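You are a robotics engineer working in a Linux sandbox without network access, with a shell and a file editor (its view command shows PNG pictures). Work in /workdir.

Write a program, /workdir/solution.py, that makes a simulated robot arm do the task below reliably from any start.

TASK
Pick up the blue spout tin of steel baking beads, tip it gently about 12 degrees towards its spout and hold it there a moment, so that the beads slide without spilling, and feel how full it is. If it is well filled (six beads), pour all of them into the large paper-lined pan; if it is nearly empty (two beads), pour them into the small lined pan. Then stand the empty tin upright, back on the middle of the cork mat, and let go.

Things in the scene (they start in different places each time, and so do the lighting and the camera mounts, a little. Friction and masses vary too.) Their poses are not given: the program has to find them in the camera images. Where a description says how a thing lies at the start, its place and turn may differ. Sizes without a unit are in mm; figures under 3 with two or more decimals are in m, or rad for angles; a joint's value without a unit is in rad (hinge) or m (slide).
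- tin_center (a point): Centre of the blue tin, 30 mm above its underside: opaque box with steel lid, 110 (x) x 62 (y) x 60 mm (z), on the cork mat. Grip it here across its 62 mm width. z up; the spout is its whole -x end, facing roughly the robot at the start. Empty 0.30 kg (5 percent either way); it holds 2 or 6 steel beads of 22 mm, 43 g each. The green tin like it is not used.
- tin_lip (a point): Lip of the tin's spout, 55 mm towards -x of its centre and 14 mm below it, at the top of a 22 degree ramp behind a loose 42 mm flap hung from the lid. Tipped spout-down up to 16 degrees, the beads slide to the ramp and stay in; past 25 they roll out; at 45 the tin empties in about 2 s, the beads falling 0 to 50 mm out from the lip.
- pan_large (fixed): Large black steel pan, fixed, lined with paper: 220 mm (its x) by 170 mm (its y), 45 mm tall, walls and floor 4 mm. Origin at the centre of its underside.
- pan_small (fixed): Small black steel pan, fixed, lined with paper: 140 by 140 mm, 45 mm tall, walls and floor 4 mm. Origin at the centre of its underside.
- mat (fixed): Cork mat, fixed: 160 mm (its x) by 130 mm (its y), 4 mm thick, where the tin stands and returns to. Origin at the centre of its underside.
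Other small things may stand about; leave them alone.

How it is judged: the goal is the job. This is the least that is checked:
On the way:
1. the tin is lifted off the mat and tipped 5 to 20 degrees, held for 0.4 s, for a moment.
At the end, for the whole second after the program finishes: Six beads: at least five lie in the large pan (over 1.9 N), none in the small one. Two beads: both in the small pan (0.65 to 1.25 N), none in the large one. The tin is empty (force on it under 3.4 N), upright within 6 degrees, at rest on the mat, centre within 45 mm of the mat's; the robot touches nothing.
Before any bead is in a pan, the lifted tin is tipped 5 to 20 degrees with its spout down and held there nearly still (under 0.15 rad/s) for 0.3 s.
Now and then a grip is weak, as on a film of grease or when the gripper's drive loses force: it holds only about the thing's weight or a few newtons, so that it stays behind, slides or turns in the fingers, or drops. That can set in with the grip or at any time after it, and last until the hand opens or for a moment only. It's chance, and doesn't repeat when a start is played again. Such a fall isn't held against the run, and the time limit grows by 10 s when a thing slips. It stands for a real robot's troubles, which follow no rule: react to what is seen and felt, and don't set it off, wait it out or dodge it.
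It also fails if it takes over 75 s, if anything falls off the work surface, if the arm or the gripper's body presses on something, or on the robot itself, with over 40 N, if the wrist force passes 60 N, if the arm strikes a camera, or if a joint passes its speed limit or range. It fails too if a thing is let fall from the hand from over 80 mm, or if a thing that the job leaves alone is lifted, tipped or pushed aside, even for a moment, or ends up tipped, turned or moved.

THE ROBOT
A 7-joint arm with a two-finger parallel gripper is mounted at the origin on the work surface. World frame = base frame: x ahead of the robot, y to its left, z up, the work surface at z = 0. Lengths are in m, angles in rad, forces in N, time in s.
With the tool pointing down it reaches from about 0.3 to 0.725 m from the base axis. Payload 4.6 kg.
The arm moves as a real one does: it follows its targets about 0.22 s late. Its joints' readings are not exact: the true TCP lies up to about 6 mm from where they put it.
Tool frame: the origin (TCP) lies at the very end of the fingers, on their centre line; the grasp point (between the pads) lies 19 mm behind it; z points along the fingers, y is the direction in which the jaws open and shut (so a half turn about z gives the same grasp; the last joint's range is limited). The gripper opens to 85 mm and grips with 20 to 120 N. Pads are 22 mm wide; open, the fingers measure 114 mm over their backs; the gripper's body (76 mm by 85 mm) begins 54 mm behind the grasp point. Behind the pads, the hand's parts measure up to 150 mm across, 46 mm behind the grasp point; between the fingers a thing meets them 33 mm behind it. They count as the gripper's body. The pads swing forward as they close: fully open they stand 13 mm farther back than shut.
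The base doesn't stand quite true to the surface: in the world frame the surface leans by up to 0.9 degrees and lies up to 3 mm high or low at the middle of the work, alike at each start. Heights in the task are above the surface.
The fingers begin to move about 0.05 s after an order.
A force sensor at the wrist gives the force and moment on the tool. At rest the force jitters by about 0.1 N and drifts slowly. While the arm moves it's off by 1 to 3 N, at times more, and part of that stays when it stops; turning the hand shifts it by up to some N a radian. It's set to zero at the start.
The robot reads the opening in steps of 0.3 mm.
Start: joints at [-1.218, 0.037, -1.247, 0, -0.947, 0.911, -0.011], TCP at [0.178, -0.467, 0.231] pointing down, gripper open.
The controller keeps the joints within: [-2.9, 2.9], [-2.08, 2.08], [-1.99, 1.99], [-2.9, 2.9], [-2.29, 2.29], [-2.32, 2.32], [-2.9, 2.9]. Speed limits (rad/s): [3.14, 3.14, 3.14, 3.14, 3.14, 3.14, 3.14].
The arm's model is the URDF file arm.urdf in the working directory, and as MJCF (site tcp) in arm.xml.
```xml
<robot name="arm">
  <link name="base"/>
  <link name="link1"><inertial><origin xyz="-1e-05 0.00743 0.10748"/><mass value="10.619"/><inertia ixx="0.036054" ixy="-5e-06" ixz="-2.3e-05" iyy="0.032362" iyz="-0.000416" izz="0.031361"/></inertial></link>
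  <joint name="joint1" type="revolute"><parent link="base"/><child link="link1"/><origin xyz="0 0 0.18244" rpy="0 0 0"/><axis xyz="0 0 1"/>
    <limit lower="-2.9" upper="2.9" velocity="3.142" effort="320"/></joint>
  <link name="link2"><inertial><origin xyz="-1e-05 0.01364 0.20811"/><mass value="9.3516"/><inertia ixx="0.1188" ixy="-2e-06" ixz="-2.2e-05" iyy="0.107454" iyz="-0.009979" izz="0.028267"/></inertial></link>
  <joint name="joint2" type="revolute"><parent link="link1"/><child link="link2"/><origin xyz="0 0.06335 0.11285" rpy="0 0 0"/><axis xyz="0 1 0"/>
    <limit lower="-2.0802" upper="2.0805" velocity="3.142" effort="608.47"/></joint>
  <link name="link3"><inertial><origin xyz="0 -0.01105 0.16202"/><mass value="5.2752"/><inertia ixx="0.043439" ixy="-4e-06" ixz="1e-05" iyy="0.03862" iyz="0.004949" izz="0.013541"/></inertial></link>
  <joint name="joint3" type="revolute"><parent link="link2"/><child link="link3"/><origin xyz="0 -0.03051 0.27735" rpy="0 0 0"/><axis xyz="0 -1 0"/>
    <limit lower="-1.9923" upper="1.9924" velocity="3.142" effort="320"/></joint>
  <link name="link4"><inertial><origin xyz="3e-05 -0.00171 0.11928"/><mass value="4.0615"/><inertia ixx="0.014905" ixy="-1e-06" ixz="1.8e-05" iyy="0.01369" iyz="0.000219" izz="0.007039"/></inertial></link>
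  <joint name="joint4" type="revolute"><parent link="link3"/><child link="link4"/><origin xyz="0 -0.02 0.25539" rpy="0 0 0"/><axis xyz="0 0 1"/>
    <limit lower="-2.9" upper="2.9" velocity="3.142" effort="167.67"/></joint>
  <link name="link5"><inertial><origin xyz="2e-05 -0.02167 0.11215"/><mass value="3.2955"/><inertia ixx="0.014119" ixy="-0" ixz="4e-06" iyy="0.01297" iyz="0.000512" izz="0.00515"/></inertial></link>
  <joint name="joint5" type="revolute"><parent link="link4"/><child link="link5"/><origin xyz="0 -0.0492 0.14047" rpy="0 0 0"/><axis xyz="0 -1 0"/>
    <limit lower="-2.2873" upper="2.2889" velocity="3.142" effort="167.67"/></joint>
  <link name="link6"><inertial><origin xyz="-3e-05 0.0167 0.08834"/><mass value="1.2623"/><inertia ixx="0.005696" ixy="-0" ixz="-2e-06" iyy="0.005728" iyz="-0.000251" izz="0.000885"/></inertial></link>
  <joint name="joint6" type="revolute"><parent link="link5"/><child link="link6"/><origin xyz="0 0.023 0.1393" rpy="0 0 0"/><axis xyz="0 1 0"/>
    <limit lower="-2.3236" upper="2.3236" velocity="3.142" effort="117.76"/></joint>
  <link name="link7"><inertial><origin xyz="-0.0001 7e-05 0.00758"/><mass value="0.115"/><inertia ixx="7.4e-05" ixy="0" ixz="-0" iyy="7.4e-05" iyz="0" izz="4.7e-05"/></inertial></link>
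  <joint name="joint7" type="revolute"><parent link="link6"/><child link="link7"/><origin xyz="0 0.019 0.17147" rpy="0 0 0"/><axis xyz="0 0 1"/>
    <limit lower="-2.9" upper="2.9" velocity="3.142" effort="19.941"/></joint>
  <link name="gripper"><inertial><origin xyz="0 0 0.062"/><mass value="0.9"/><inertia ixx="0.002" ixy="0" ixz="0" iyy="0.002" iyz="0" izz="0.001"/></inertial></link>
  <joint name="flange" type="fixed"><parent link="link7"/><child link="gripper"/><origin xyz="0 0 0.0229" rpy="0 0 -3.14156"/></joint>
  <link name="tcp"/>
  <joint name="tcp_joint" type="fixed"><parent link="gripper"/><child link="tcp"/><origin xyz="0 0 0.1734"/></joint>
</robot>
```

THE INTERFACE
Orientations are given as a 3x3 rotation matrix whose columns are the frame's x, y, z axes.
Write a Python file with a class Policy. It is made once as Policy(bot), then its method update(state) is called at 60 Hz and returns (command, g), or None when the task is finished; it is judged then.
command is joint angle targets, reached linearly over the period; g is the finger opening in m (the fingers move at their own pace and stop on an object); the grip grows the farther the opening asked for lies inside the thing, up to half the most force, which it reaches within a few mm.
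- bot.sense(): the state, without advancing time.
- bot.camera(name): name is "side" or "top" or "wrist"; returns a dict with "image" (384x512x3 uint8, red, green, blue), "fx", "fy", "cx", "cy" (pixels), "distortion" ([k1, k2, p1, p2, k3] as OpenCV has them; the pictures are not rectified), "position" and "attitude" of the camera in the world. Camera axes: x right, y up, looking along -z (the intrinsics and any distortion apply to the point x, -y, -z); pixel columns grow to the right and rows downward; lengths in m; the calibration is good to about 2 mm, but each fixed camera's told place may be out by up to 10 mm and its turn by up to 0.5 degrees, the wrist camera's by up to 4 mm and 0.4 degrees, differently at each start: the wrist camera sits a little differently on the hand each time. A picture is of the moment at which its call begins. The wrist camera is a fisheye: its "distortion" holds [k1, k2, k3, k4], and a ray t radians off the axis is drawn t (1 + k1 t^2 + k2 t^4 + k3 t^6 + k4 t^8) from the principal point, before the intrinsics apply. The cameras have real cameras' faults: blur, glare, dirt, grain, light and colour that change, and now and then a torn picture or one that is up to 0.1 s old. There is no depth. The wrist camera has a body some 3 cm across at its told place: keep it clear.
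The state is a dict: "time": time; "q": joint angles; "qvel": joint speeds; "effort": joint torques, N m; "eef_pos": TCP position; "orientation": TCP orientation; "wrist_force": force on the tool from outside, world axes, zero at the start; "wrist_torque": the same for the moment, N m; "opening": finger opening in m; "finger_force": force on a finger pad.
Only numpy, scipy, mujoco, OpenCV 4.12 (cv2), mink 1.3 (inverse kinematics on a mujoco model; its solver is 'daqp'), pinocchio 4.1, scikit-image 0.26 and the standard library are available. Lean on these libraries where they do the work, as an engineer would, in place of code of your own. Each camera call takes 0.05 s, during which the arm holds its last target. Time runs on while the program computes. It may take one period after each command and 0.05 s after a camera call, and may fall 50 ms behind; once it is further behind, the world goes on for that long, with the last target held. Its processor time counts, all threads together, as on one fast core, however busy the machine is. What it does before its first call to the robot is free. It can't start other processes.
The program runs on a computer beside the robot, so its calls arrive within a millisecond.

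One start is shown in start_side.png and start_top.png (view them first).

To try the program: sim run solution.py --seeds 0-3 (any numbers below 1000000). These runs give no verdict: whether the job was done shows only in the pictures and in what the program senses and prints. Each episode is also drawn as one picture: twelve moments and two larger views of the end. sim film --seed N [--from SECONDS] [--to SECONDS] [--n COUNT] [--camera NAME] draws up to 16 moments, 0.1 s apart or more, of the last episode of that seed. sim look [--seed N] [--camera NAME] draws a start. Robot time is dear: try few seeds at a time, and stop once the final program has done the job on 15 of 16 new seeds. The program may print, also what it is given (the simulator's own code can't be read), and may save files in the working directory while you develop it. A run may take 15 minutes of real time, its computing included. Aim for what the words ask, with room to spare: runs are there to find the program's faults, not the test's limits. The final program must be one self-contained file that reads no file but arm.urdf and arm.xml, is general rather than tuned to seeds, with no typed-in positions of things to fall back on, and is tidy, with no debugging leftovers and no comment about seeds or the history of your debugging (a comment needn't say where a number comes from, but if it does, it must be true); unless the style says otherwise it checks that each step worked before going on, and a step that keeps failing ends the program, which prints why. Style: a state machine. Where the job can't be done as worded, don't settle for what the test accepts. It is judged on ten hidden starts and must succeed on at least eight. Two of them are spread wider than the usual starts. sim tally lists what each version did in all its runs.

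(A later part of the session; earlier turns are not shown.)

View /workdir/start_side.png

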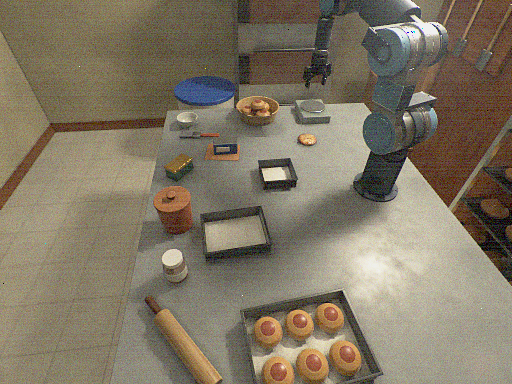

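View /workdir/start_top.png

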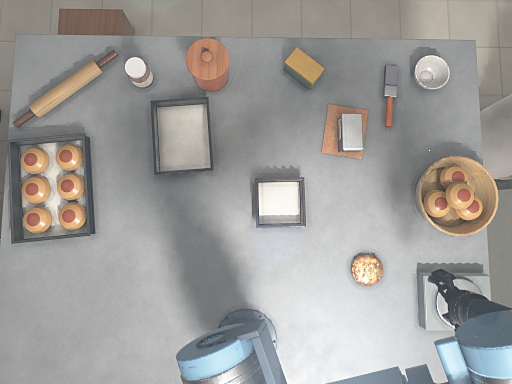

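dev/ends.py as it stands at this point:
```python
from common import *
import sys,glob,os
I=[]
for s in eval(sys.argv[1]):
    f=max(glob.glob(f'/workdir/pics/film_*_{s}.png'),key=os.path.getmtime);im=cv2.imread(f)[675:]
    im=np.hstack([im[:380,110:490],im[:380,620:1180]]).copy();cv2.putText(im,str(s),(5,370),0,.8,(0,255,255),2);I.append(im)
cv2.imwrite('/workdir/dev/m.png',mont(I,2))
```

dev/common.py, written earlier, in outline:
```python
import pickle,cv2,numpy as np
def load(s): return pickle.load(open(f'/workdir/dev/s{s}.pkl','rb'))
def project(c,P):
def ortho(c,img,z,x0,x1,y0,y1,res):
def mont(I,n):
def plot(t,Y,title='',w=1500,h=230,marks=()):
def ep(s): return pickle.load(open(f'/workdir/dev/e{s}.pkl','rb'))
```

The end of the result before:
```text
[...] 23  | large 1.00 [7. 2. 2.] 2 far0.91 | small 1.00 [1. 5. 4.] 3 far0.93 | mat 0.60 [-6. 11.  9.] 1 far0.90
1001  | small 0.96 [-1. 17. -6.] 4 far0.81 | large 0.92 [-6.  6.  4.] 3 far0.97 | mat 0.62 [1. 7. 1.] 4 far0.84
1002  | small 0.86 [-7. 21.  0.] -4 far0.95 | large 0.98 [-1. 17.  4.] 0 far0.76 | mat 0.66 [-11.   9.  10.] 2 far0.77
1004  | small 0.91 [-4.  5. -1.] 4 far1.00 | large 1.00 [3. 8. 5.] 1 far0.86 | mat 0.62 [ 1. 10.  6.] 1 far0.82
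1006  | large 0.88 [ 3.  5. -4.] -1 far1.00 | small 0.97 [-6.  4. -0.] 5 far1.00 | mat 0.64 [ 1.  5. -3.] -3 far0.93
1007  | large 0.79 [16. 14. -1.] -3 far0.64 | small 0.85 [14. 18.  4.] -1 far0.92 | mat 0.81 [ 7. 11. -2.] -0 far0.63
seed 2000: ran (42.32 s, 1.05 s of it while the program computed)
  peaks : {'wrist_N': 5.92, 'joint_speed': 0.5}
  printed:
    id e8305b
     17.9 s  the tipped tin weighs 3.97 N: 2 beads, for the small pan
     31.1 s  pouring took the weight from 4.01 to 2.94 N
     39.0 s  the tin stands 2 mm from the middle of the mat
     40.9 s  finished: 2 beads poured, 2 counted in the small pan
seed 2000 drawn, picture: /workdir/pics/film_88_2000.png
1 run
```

```bash
cd /workdir; md5sum solution.py; sim run solution.py --seeds 3000-3007 | sed 's/(forces smoothed.*limit)//' | grep -v -e drawn -e printed; python dev/ends.py "range(3000,3008)"
```

View /workdir/dev/m.png

```text
12197528942ddcce6707a01d4838d55c  solution.py
seed 3000: ran (41.06 s, 0.96 s of it while the program computed)
  peaks : {'wrist_N': 6.44, 'joint_speed': 0.45}
     17.3 s  the tipped tin weighs 4.05 N: 2 beads, for the small pan
     30.2 s  pouring took the weight from 4.01 to 3.28 N
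     37.9 s  the tin stands 4 mm from the middle of the mat
     39.6 s  finished: 2 beads poured, 2 counted in the small pan
seed 3001: ran (41.9 s, 0.95 s of it while the program computed)
  peaks : {'wrist_N': 8.04, 'joint_speed': 0.52}
     17.6 s  the tipped tin weighs 4.01 N: 2 beads, for the small pan
     30.5 s  pouring took the weight from 3.98 to 3.13 N
     38.8 s  the tin stands 4 mm from the middle of the mat
     40.5 s  finished: 2 beads poured, 2 counted in the small pan
seed 3002: ran (42.51 s, 0.89 s of it while the program computed)
  peaks : {'wrist_N': 9.43, 'joint_speed': 0.52}
     17.8 s  the tipped tin weighs 3.78 N: 2 beads, for the small pan
     31.1 s  pouring took the weight from 3.80 to 2.97 N
     39.2 s  the tin stands 1 mm from the middle of the mat
     41.1 s  finished: 2 beads poured, 2 counted in the small pan
seed 3003: ran (41.32 s, 0.97 s of it while the program computed)
  peaks : {'wrist_N': 8.34, 'joint_speed': 0.37}
     17.6 s  the tipped tin weighs 5.55 N: 6 beads, for the large pan
     30.5 s  pouring took the weight from 5.37 to 2.83 N
     38.2 s  the tin stands 2 mm from the middle of the mat
     39.9 s  finished: 6 beads poured, 6 counted in the large pan
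seed 3004: ran (43.08 s, 0.92 s of it while the program computed)
  peaks : {'wrist_N': 5.68, 'joint_speed': 0.43}
     17.6 s  the tipped tin weighs 5.32 N: 6 beads, for the large pan
     31.2 s  pouring took the weight from 5.29 to 2.75 N
     39.5 s  the tin stands 0 mm from the middle of the mat
     41.6 s  finished: 6 beads poured, 1 counted in the large pan; the rest are spilt or hidden by glare
seed 3005: ran (51.06 s, 0.82 s of it while the program computed)
  peaks : {'wrist_N': 8.91, 'joint_speed': 0.52}
     17.6 s  the tipped tin weighs 5.64 N: 6 beads, for the large pan
     30.7 s  pouring took the weight from 5.57 to 3.34 N
     30.7 s  pour: the tin does not feel empty
     39.7 s  pouring took the weight from 3.34 to 3.25 N
     47.8 s  the tin stands 2 mm from the middle of the mat
     49.6 s  finished: 6 beads poured, 6 counted in the large pan
seed 3006: ran (42.96 s, 0.99 s of it while the program computed)
  peaks : {'wrist_N': 13.28, 'joint_speed': 0.48}
     17.4 s  the tipped tin weighs 5.58 N: 6 beads, for the large pan
     30.9 s  pouring took the weight from 5.64 to 3.15 N
     39.4 s  the tin stands 4 mm from the middle of the mat
     41.5 s  finished: 6 beads poured, 7 counted in the large pan
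seed 3007: ran (48.27 s, 1.52 s of it while the program computed)
  peaks : {'wrist_N': 9.56, 'joint_speed': 0.52}
      8.6 s  find_tin: the wrist camera does not confirm 'mat'
     23.3 s  the tipped tin weighs 5.69 N: 6 beads, for the large pan
     36.6 s  pouring took the weight from 5.49 to 2.95 N
     45.0 s  the tin stands 3 mm from the middle of the mat
     46.8 s  finished: 6 beads poured, 6 counted in the large pan
8 run
```

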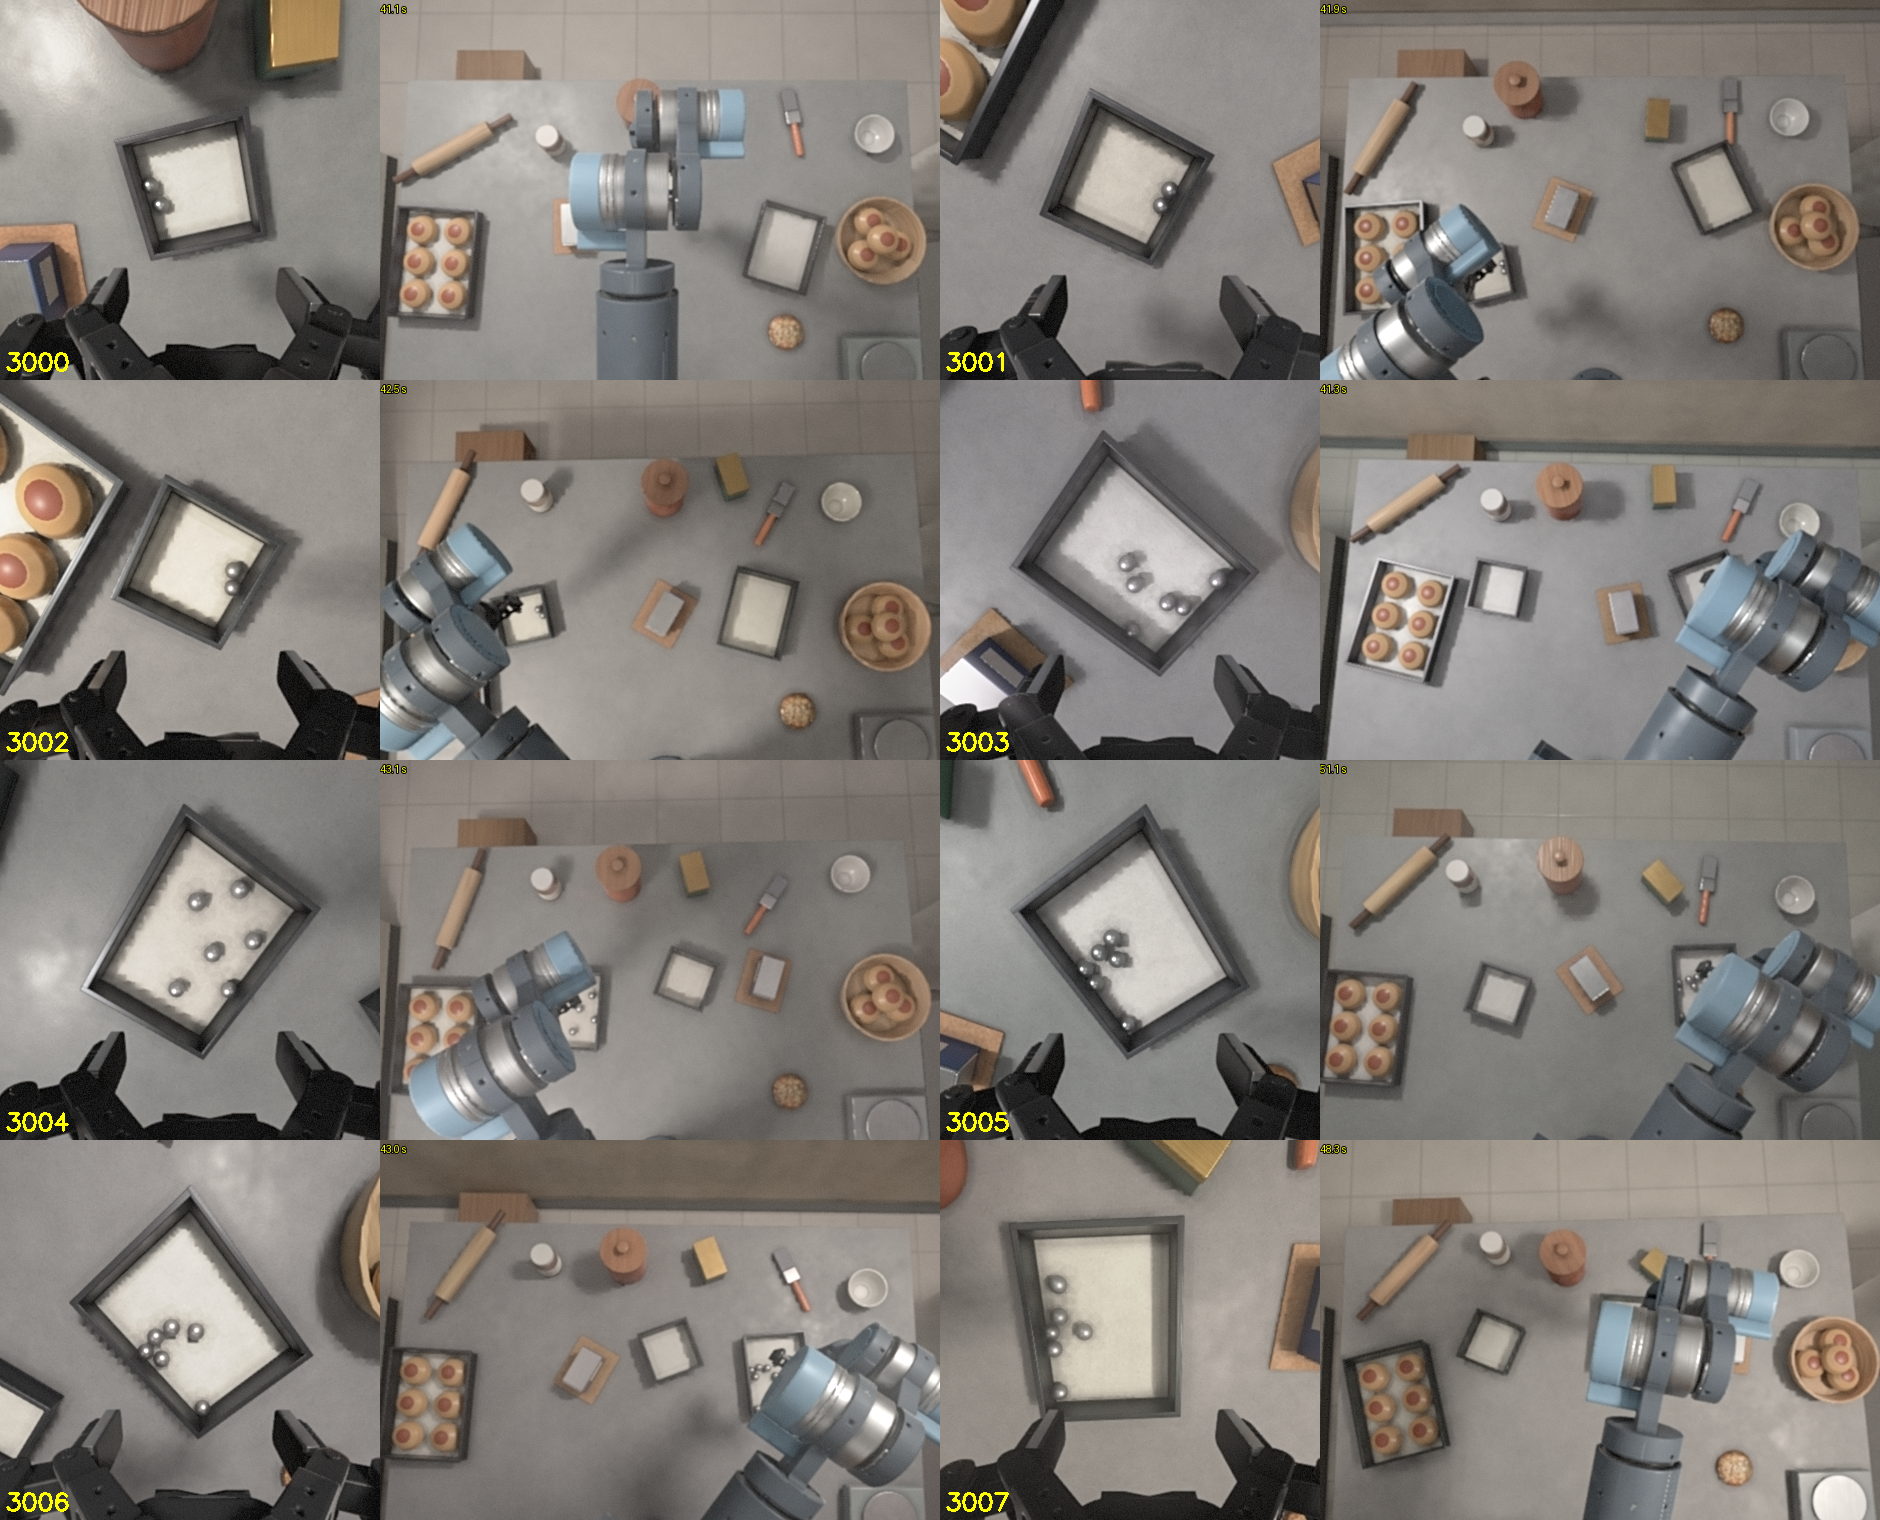

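```bash
cd /workdir; sim run solution.py --seeds 3008-3015 | sed 's/(forces smoothed.*limit)//' | grep -v -e drawn -e printed; python dev/ends.py "range(3008,3016)"; md5sum solution.py; sim tally | tail -12; grep -n -i -E "dev|dbg|seed|pickle|global|/workdir" solution.py
```

View /workdir/dev/m.png

```text
seed 3008: ran (41.31 s, 0.84 s of it while the program computed)
  peaks : {'wrist_N': 10.97, 'joint_speed': 0.47}
     17.5 s  the tipped tin weighs 5.78 N: 6 beads, for the large pan
     30.3 s  pouring took the weight from 5.71 to 3.15 N
     38.2 s  the tin stands 4 mm from the middle of the mat
     39.9 s  finished: 6 beads poured, 4 counted in the large pan; the rest are spilt or hidden by glare
seed 3009: ran (44.39 s, 0.94 s of it while the program computed)
  peaks : {'wrist_N': 7.57, 'joint_speed': 0.53}
     18.0 s  the tipped tin weighs 5.68 N: 6 beads, for the large pan
     31.9 s  pouring took the weight from 5.66 to 3.20 N
     40.9 s  the tin stands 2 mm from the middle of the mat
     42.9 s  finished: 6 beads poured, 3 counted in the large pan; the rest are spilt or hidden by glare
seed 3010: ran (40.94 s, 0.97 s of it while the program computed)
  peaks : {'wrist_N': 5.91, 'joint_speed': 0.42}
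     17.2 s  the tipped tin weighs 5.52 N: 6 beads, for the large pan
     30.5 s  pouring took the weight from 5.58 to 3.10 N
     37.5 s  the tin stands 3 mm from the middle of the mat
     39.5 s  finished: 6 beads poured, 6 counted in the large pan
seed 3011: ran (44.77 s, 0.83 s of it while the program computed)
  peaks : {'wrist_N': 13.01, 'joint_speed': 0.45}
     17.6 s  the tipped tin weighs 3.79 N: 2 beads, for the small pan
     21.7 s  carry: the tin has slipped in the fingers
     35.2 s  pouring took the weight from 3.86 to 2.89 N
     41.5 s  the tin stands 5 mm from the middle of the mat
     43.3 s  finished: 2 beads poured, 2 counted in the small pan
seed 3012: ran (50.23 s, 1.08 s of it while the program computed)
  peaks : {'wrist_N': 8.5, 'joint_speed': 0.51}
     12.4 s  lift: the grip has weakened
     26.4 s  the tipped tin weighs 5.65 N: 6 beads, for the large pan
     39.2 s  pouring took the weight from 5.82 to 3.24 N
     47.1 s  the tin stands 3 mm from the middle of the mat
     48.8 s  finished: 6 beads poured, 7 counted in the large pan
seed 3013: ran (43.83 s, 0.89 s of it while the program computed)
  peaks : {'wrist_N': 12.62, 'joint_speed': 0.53}
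     17.6 s  the tipped tin weighs 5.63 N: 6 beads, for the large pan
     31.3 s  pouring took the weight from 5.63 to 3.01 N
     40.5 s  the tin stands 4 mm from the middle of the mat
     42.4 s  finished: 6 beads poured, 6 counted in the large pan
seed 3014: ran (42.41 s, 0.92 s of it while the program computed)
  peaks : {'wrist_N': 7.09, 'joint_speed': 0.48}
     18.5 s  the tipped tin weighs 3.71 N: 2 beads, for the small pan
     31.4 s  pouring took the weight from 3.86 to 3.10 N
     39.2 s  the tin stands 4 mm from the middle of the mat
     41.0 s  finished: 2 beads poured, 2 counted in the small pan
seed 3015: ran (43.43 s, 0.9 s of it while the program computed)
  peaks : {'wrist_N': 7.8, 'joint_speed': 0.46}
     17.9 s  the tipped tin weighs 3.96 N: 2 beads, for the small pan
     31.5 s  pouring took the weight from 3.92 to 3.24 N
     39.8 s  the tin stands 3 mm from the middle of the mat
     42.0 s  finished: 2 beads poured, 2 counted in the small pan
8 run
12197528942ddcce6707a01d4838d55c  solution.py
version 8, dev/logged.py: 1 runs, on seeds 15; peak wrist force 16 N, highest fall 38 mm, largest shift of a thing to be left alone 296 mm
version 9, dev/logged.py: 4 runs, on seeds 0-3; peak wrist force 17 N, highest fall 41 mm, largest shift of a thing to be left alone 410 mm
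version 10, solution.py: 8 runs, on seeds 1000-1007; peak wrist force 12 N, highest fall 50 mm, largest shift of a thing to be left alone 700 mm
version 11, dev/logged.py: 5 runs, on seeds 1001-1002,1004,1006-1007; peak wrist force 20 N, highest fall 61 mm, largest shift of a thing to be left alone 663 mm
version 12, dev/probe3.py: 3 runs, on seeds 12,1001,1007; peak wrist force 18 N, highest fall 2 mm, largest shift of a thing to be left alone 65 mm
version 13, dev/probe4.py: 1 runs, on seeds 1007; peak wrist force 5 N, highest fall 52 mm, largest shift of a thing to be left alone 667 mm
version 14, dev/probe4.py: 1 runs, on seeds 1007; peak wrist force 5 N, highest fall 54 mm, largest shift of a thing to be left alone 665 mm
version 15, dev/logged.py: 4 runs, on seeds 0,12,22-23; peak wrist force 15 N, highest fall 40 mm, largest shift of a thing to be left alone 527 mm
version 16, solution.py: 8 runs, on seeds 2000-2007; peak wrist force 10 N, highest fall 52 mm, largest shift of a thing to be left alone 671 mm
version 17, dev/logged.py: 1 runs, on seeds 2000; peak wrist force 2 N, highest fall 0 mm, largest shift of a thing to be left alone 0 mm
version 18, dev/logged.py: 1 runs, on seeds 2000; peak wrist force 6 N, highest fall 49 mm, largest shift of a thing to be left alone 410 mm
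version 19, solution.py as it stands: 16 runs, on seeds 3000-3015; peak wrist force 13 N, highest fall 62 mm, largest shift of a thing to be left alone 608 mm
```

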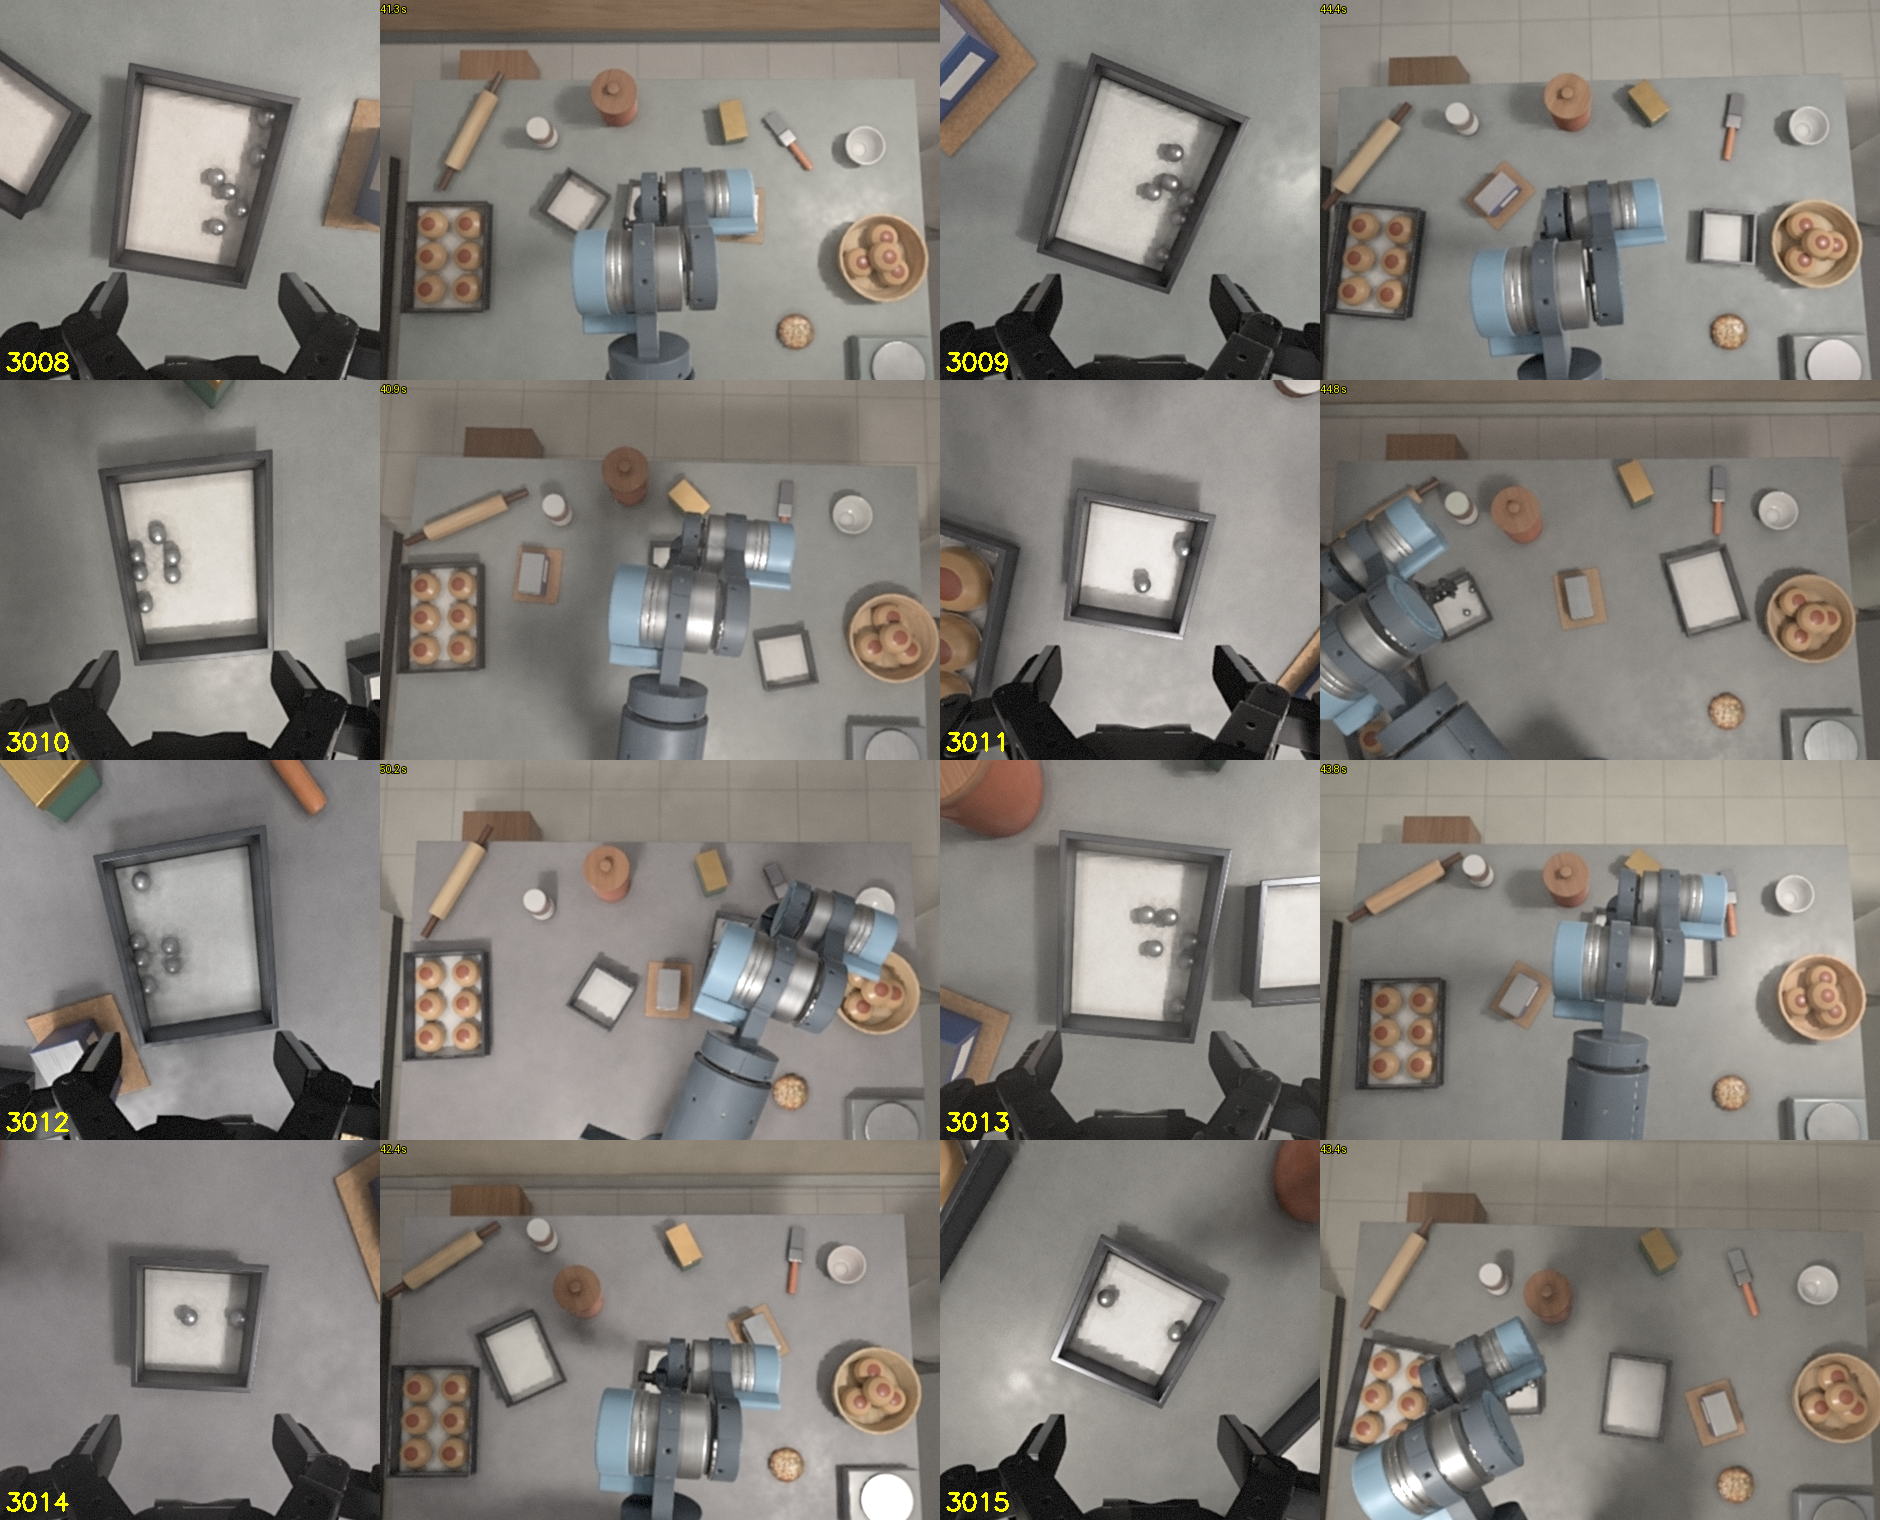

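```bash
cd /workdir; sim film --seed 3011 --from 12 --to 22 --n 6 --camera wrist | awk '{print $2}' > dev/l; cd dev; python - <<'E'
from common import *
import glob
for s in(2000,'q22'):
    log,pics,pl,b=ep(s);print(s,'mat to pan mm',round(1e3*np.linalg.norm(pl['mat']['position']-pl['small']['position'])))
I=[]
for s in range(3000,3016):
    im=cv2.imread(glob.glob(f'../pics/film_*_{s}.png')[0]);a,b=im[:225,:300],im[450:675,900:1200]
    d=cv2.absdiff(cv2.blur(a,(2,2)),cv2.blur(b,(2,2))).max(2)>22;o=a.copy();o[d]=(255,0,255)
    o=cv2.resize(o[25:,40:260],None,fx=2,fy=2);cv2.putText(o,str(s),(5,20),0,.7,(0,255,255),2);I.append(o)
cv2.imwrite('m.png',mont(I,4))
z=cv2.imread(glob.glob('../pics/film_*_3009.png')[0])[675+120:675+290,260:400];z=np.uint8(255*(cv2.resize(z,(370,450),interpolation=cv2.INTER_CUBIC)/255)**.7)
cv2.imwrite('m2.png',np.hstack([z,cv2.resize(cv2.imread(open('l').read().strip()),(900,450))]))
E
```

View /workdir/dev/m.png

View /workdir/dev/m2.png

```text
2000 mat to pan mm 362
q22 mat to pan mm 709
```

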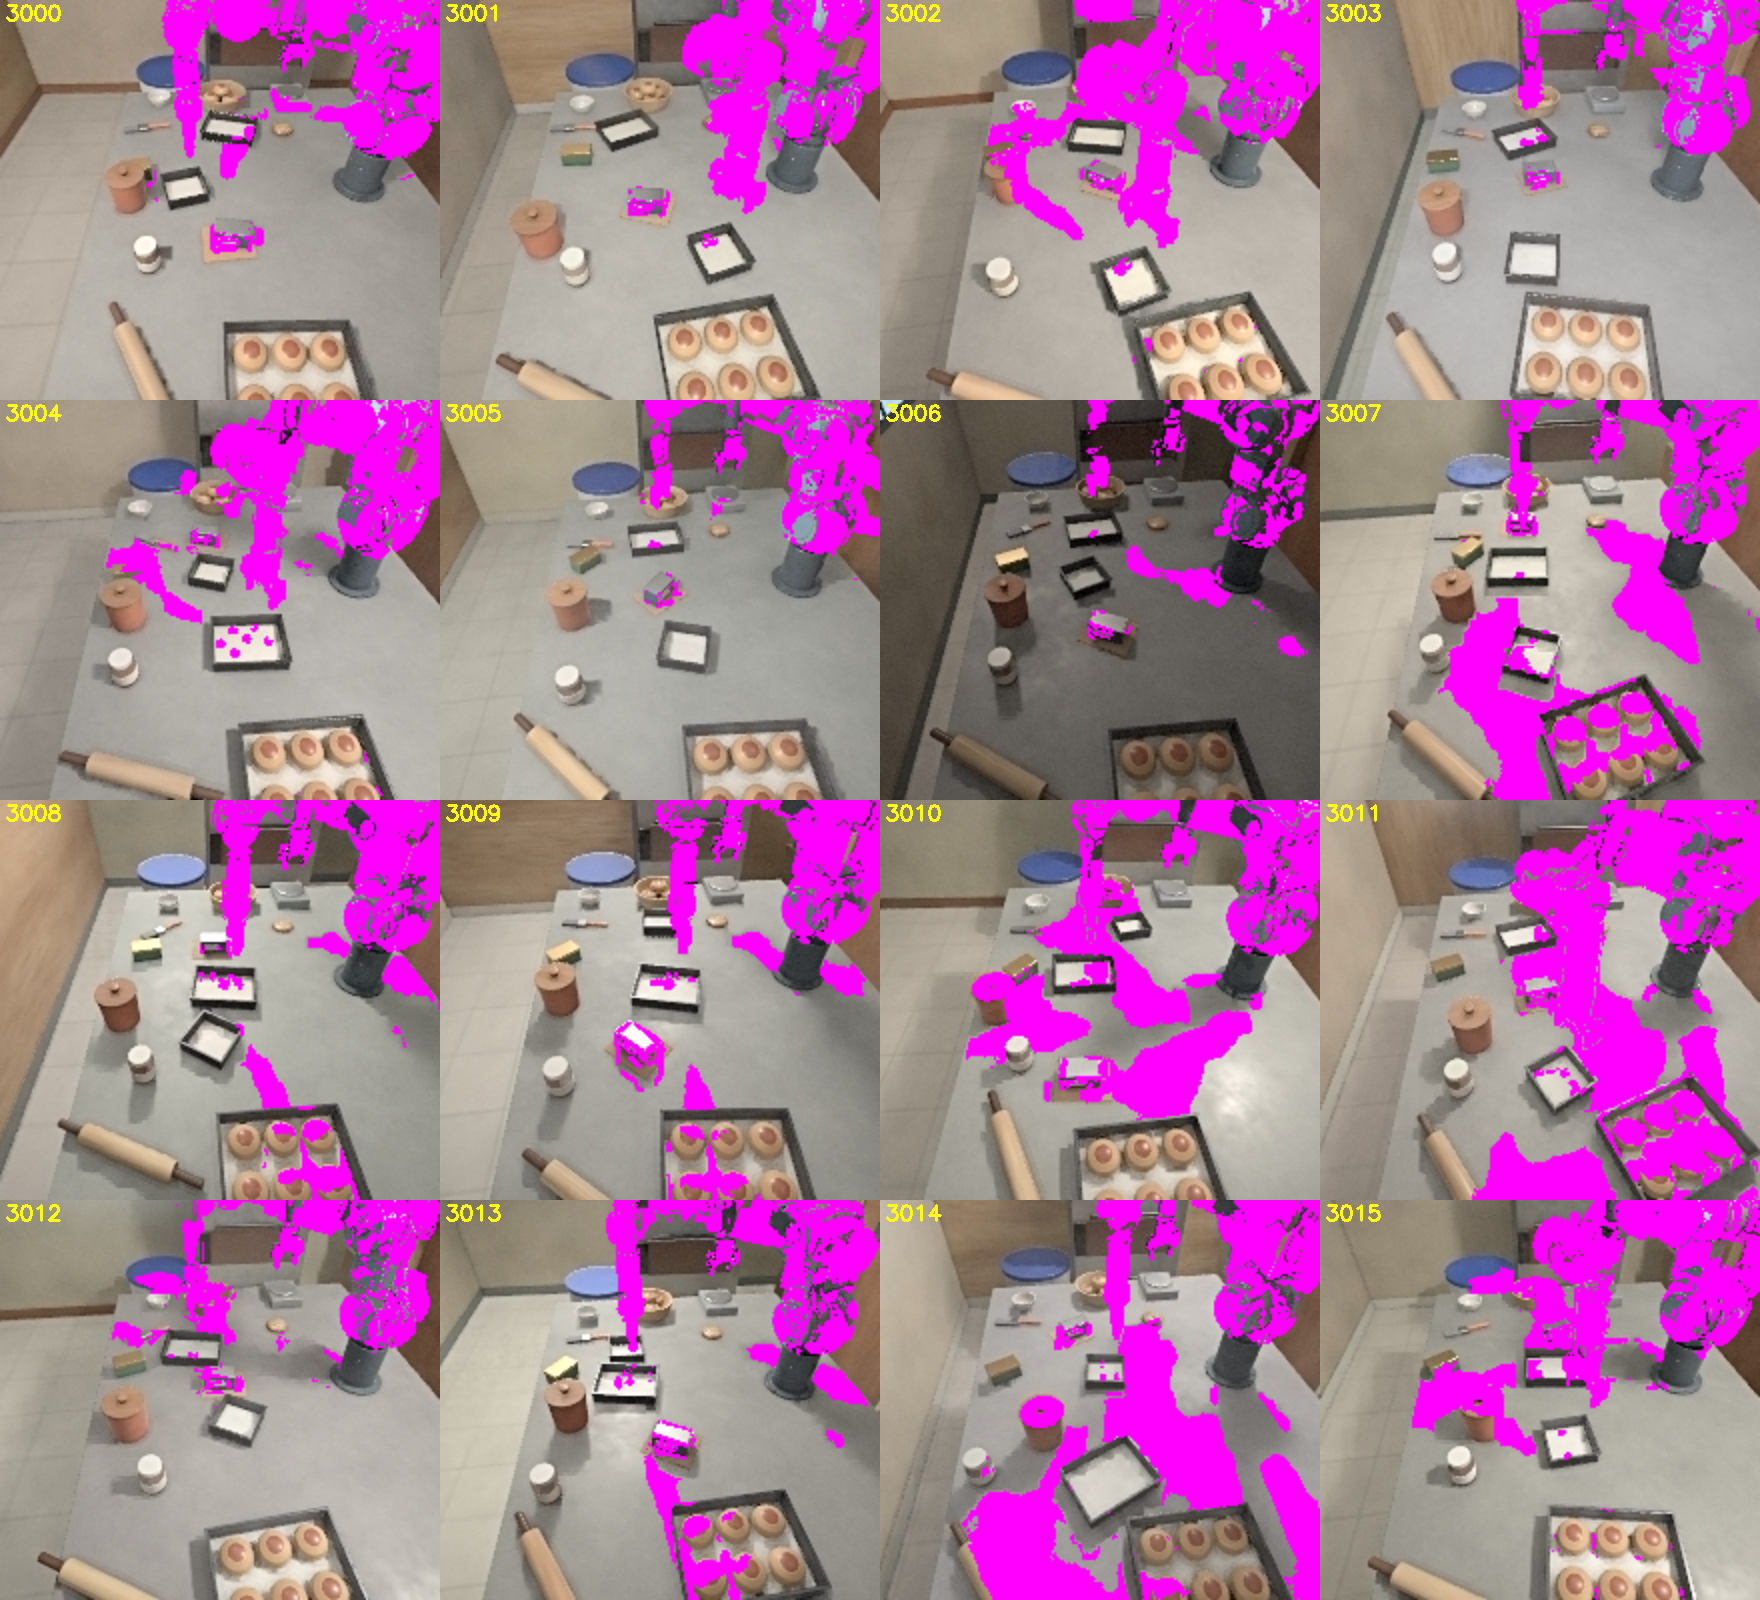

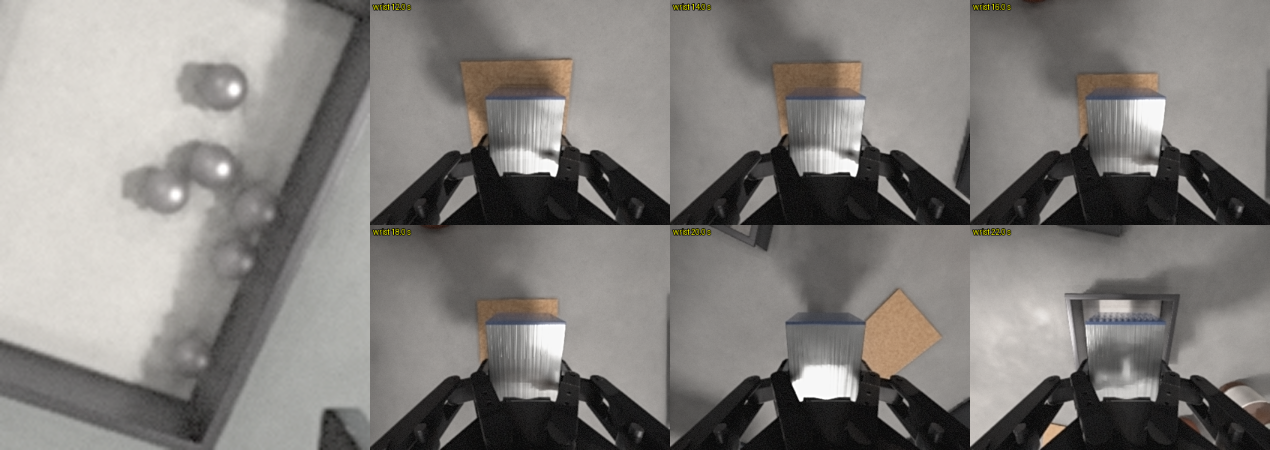

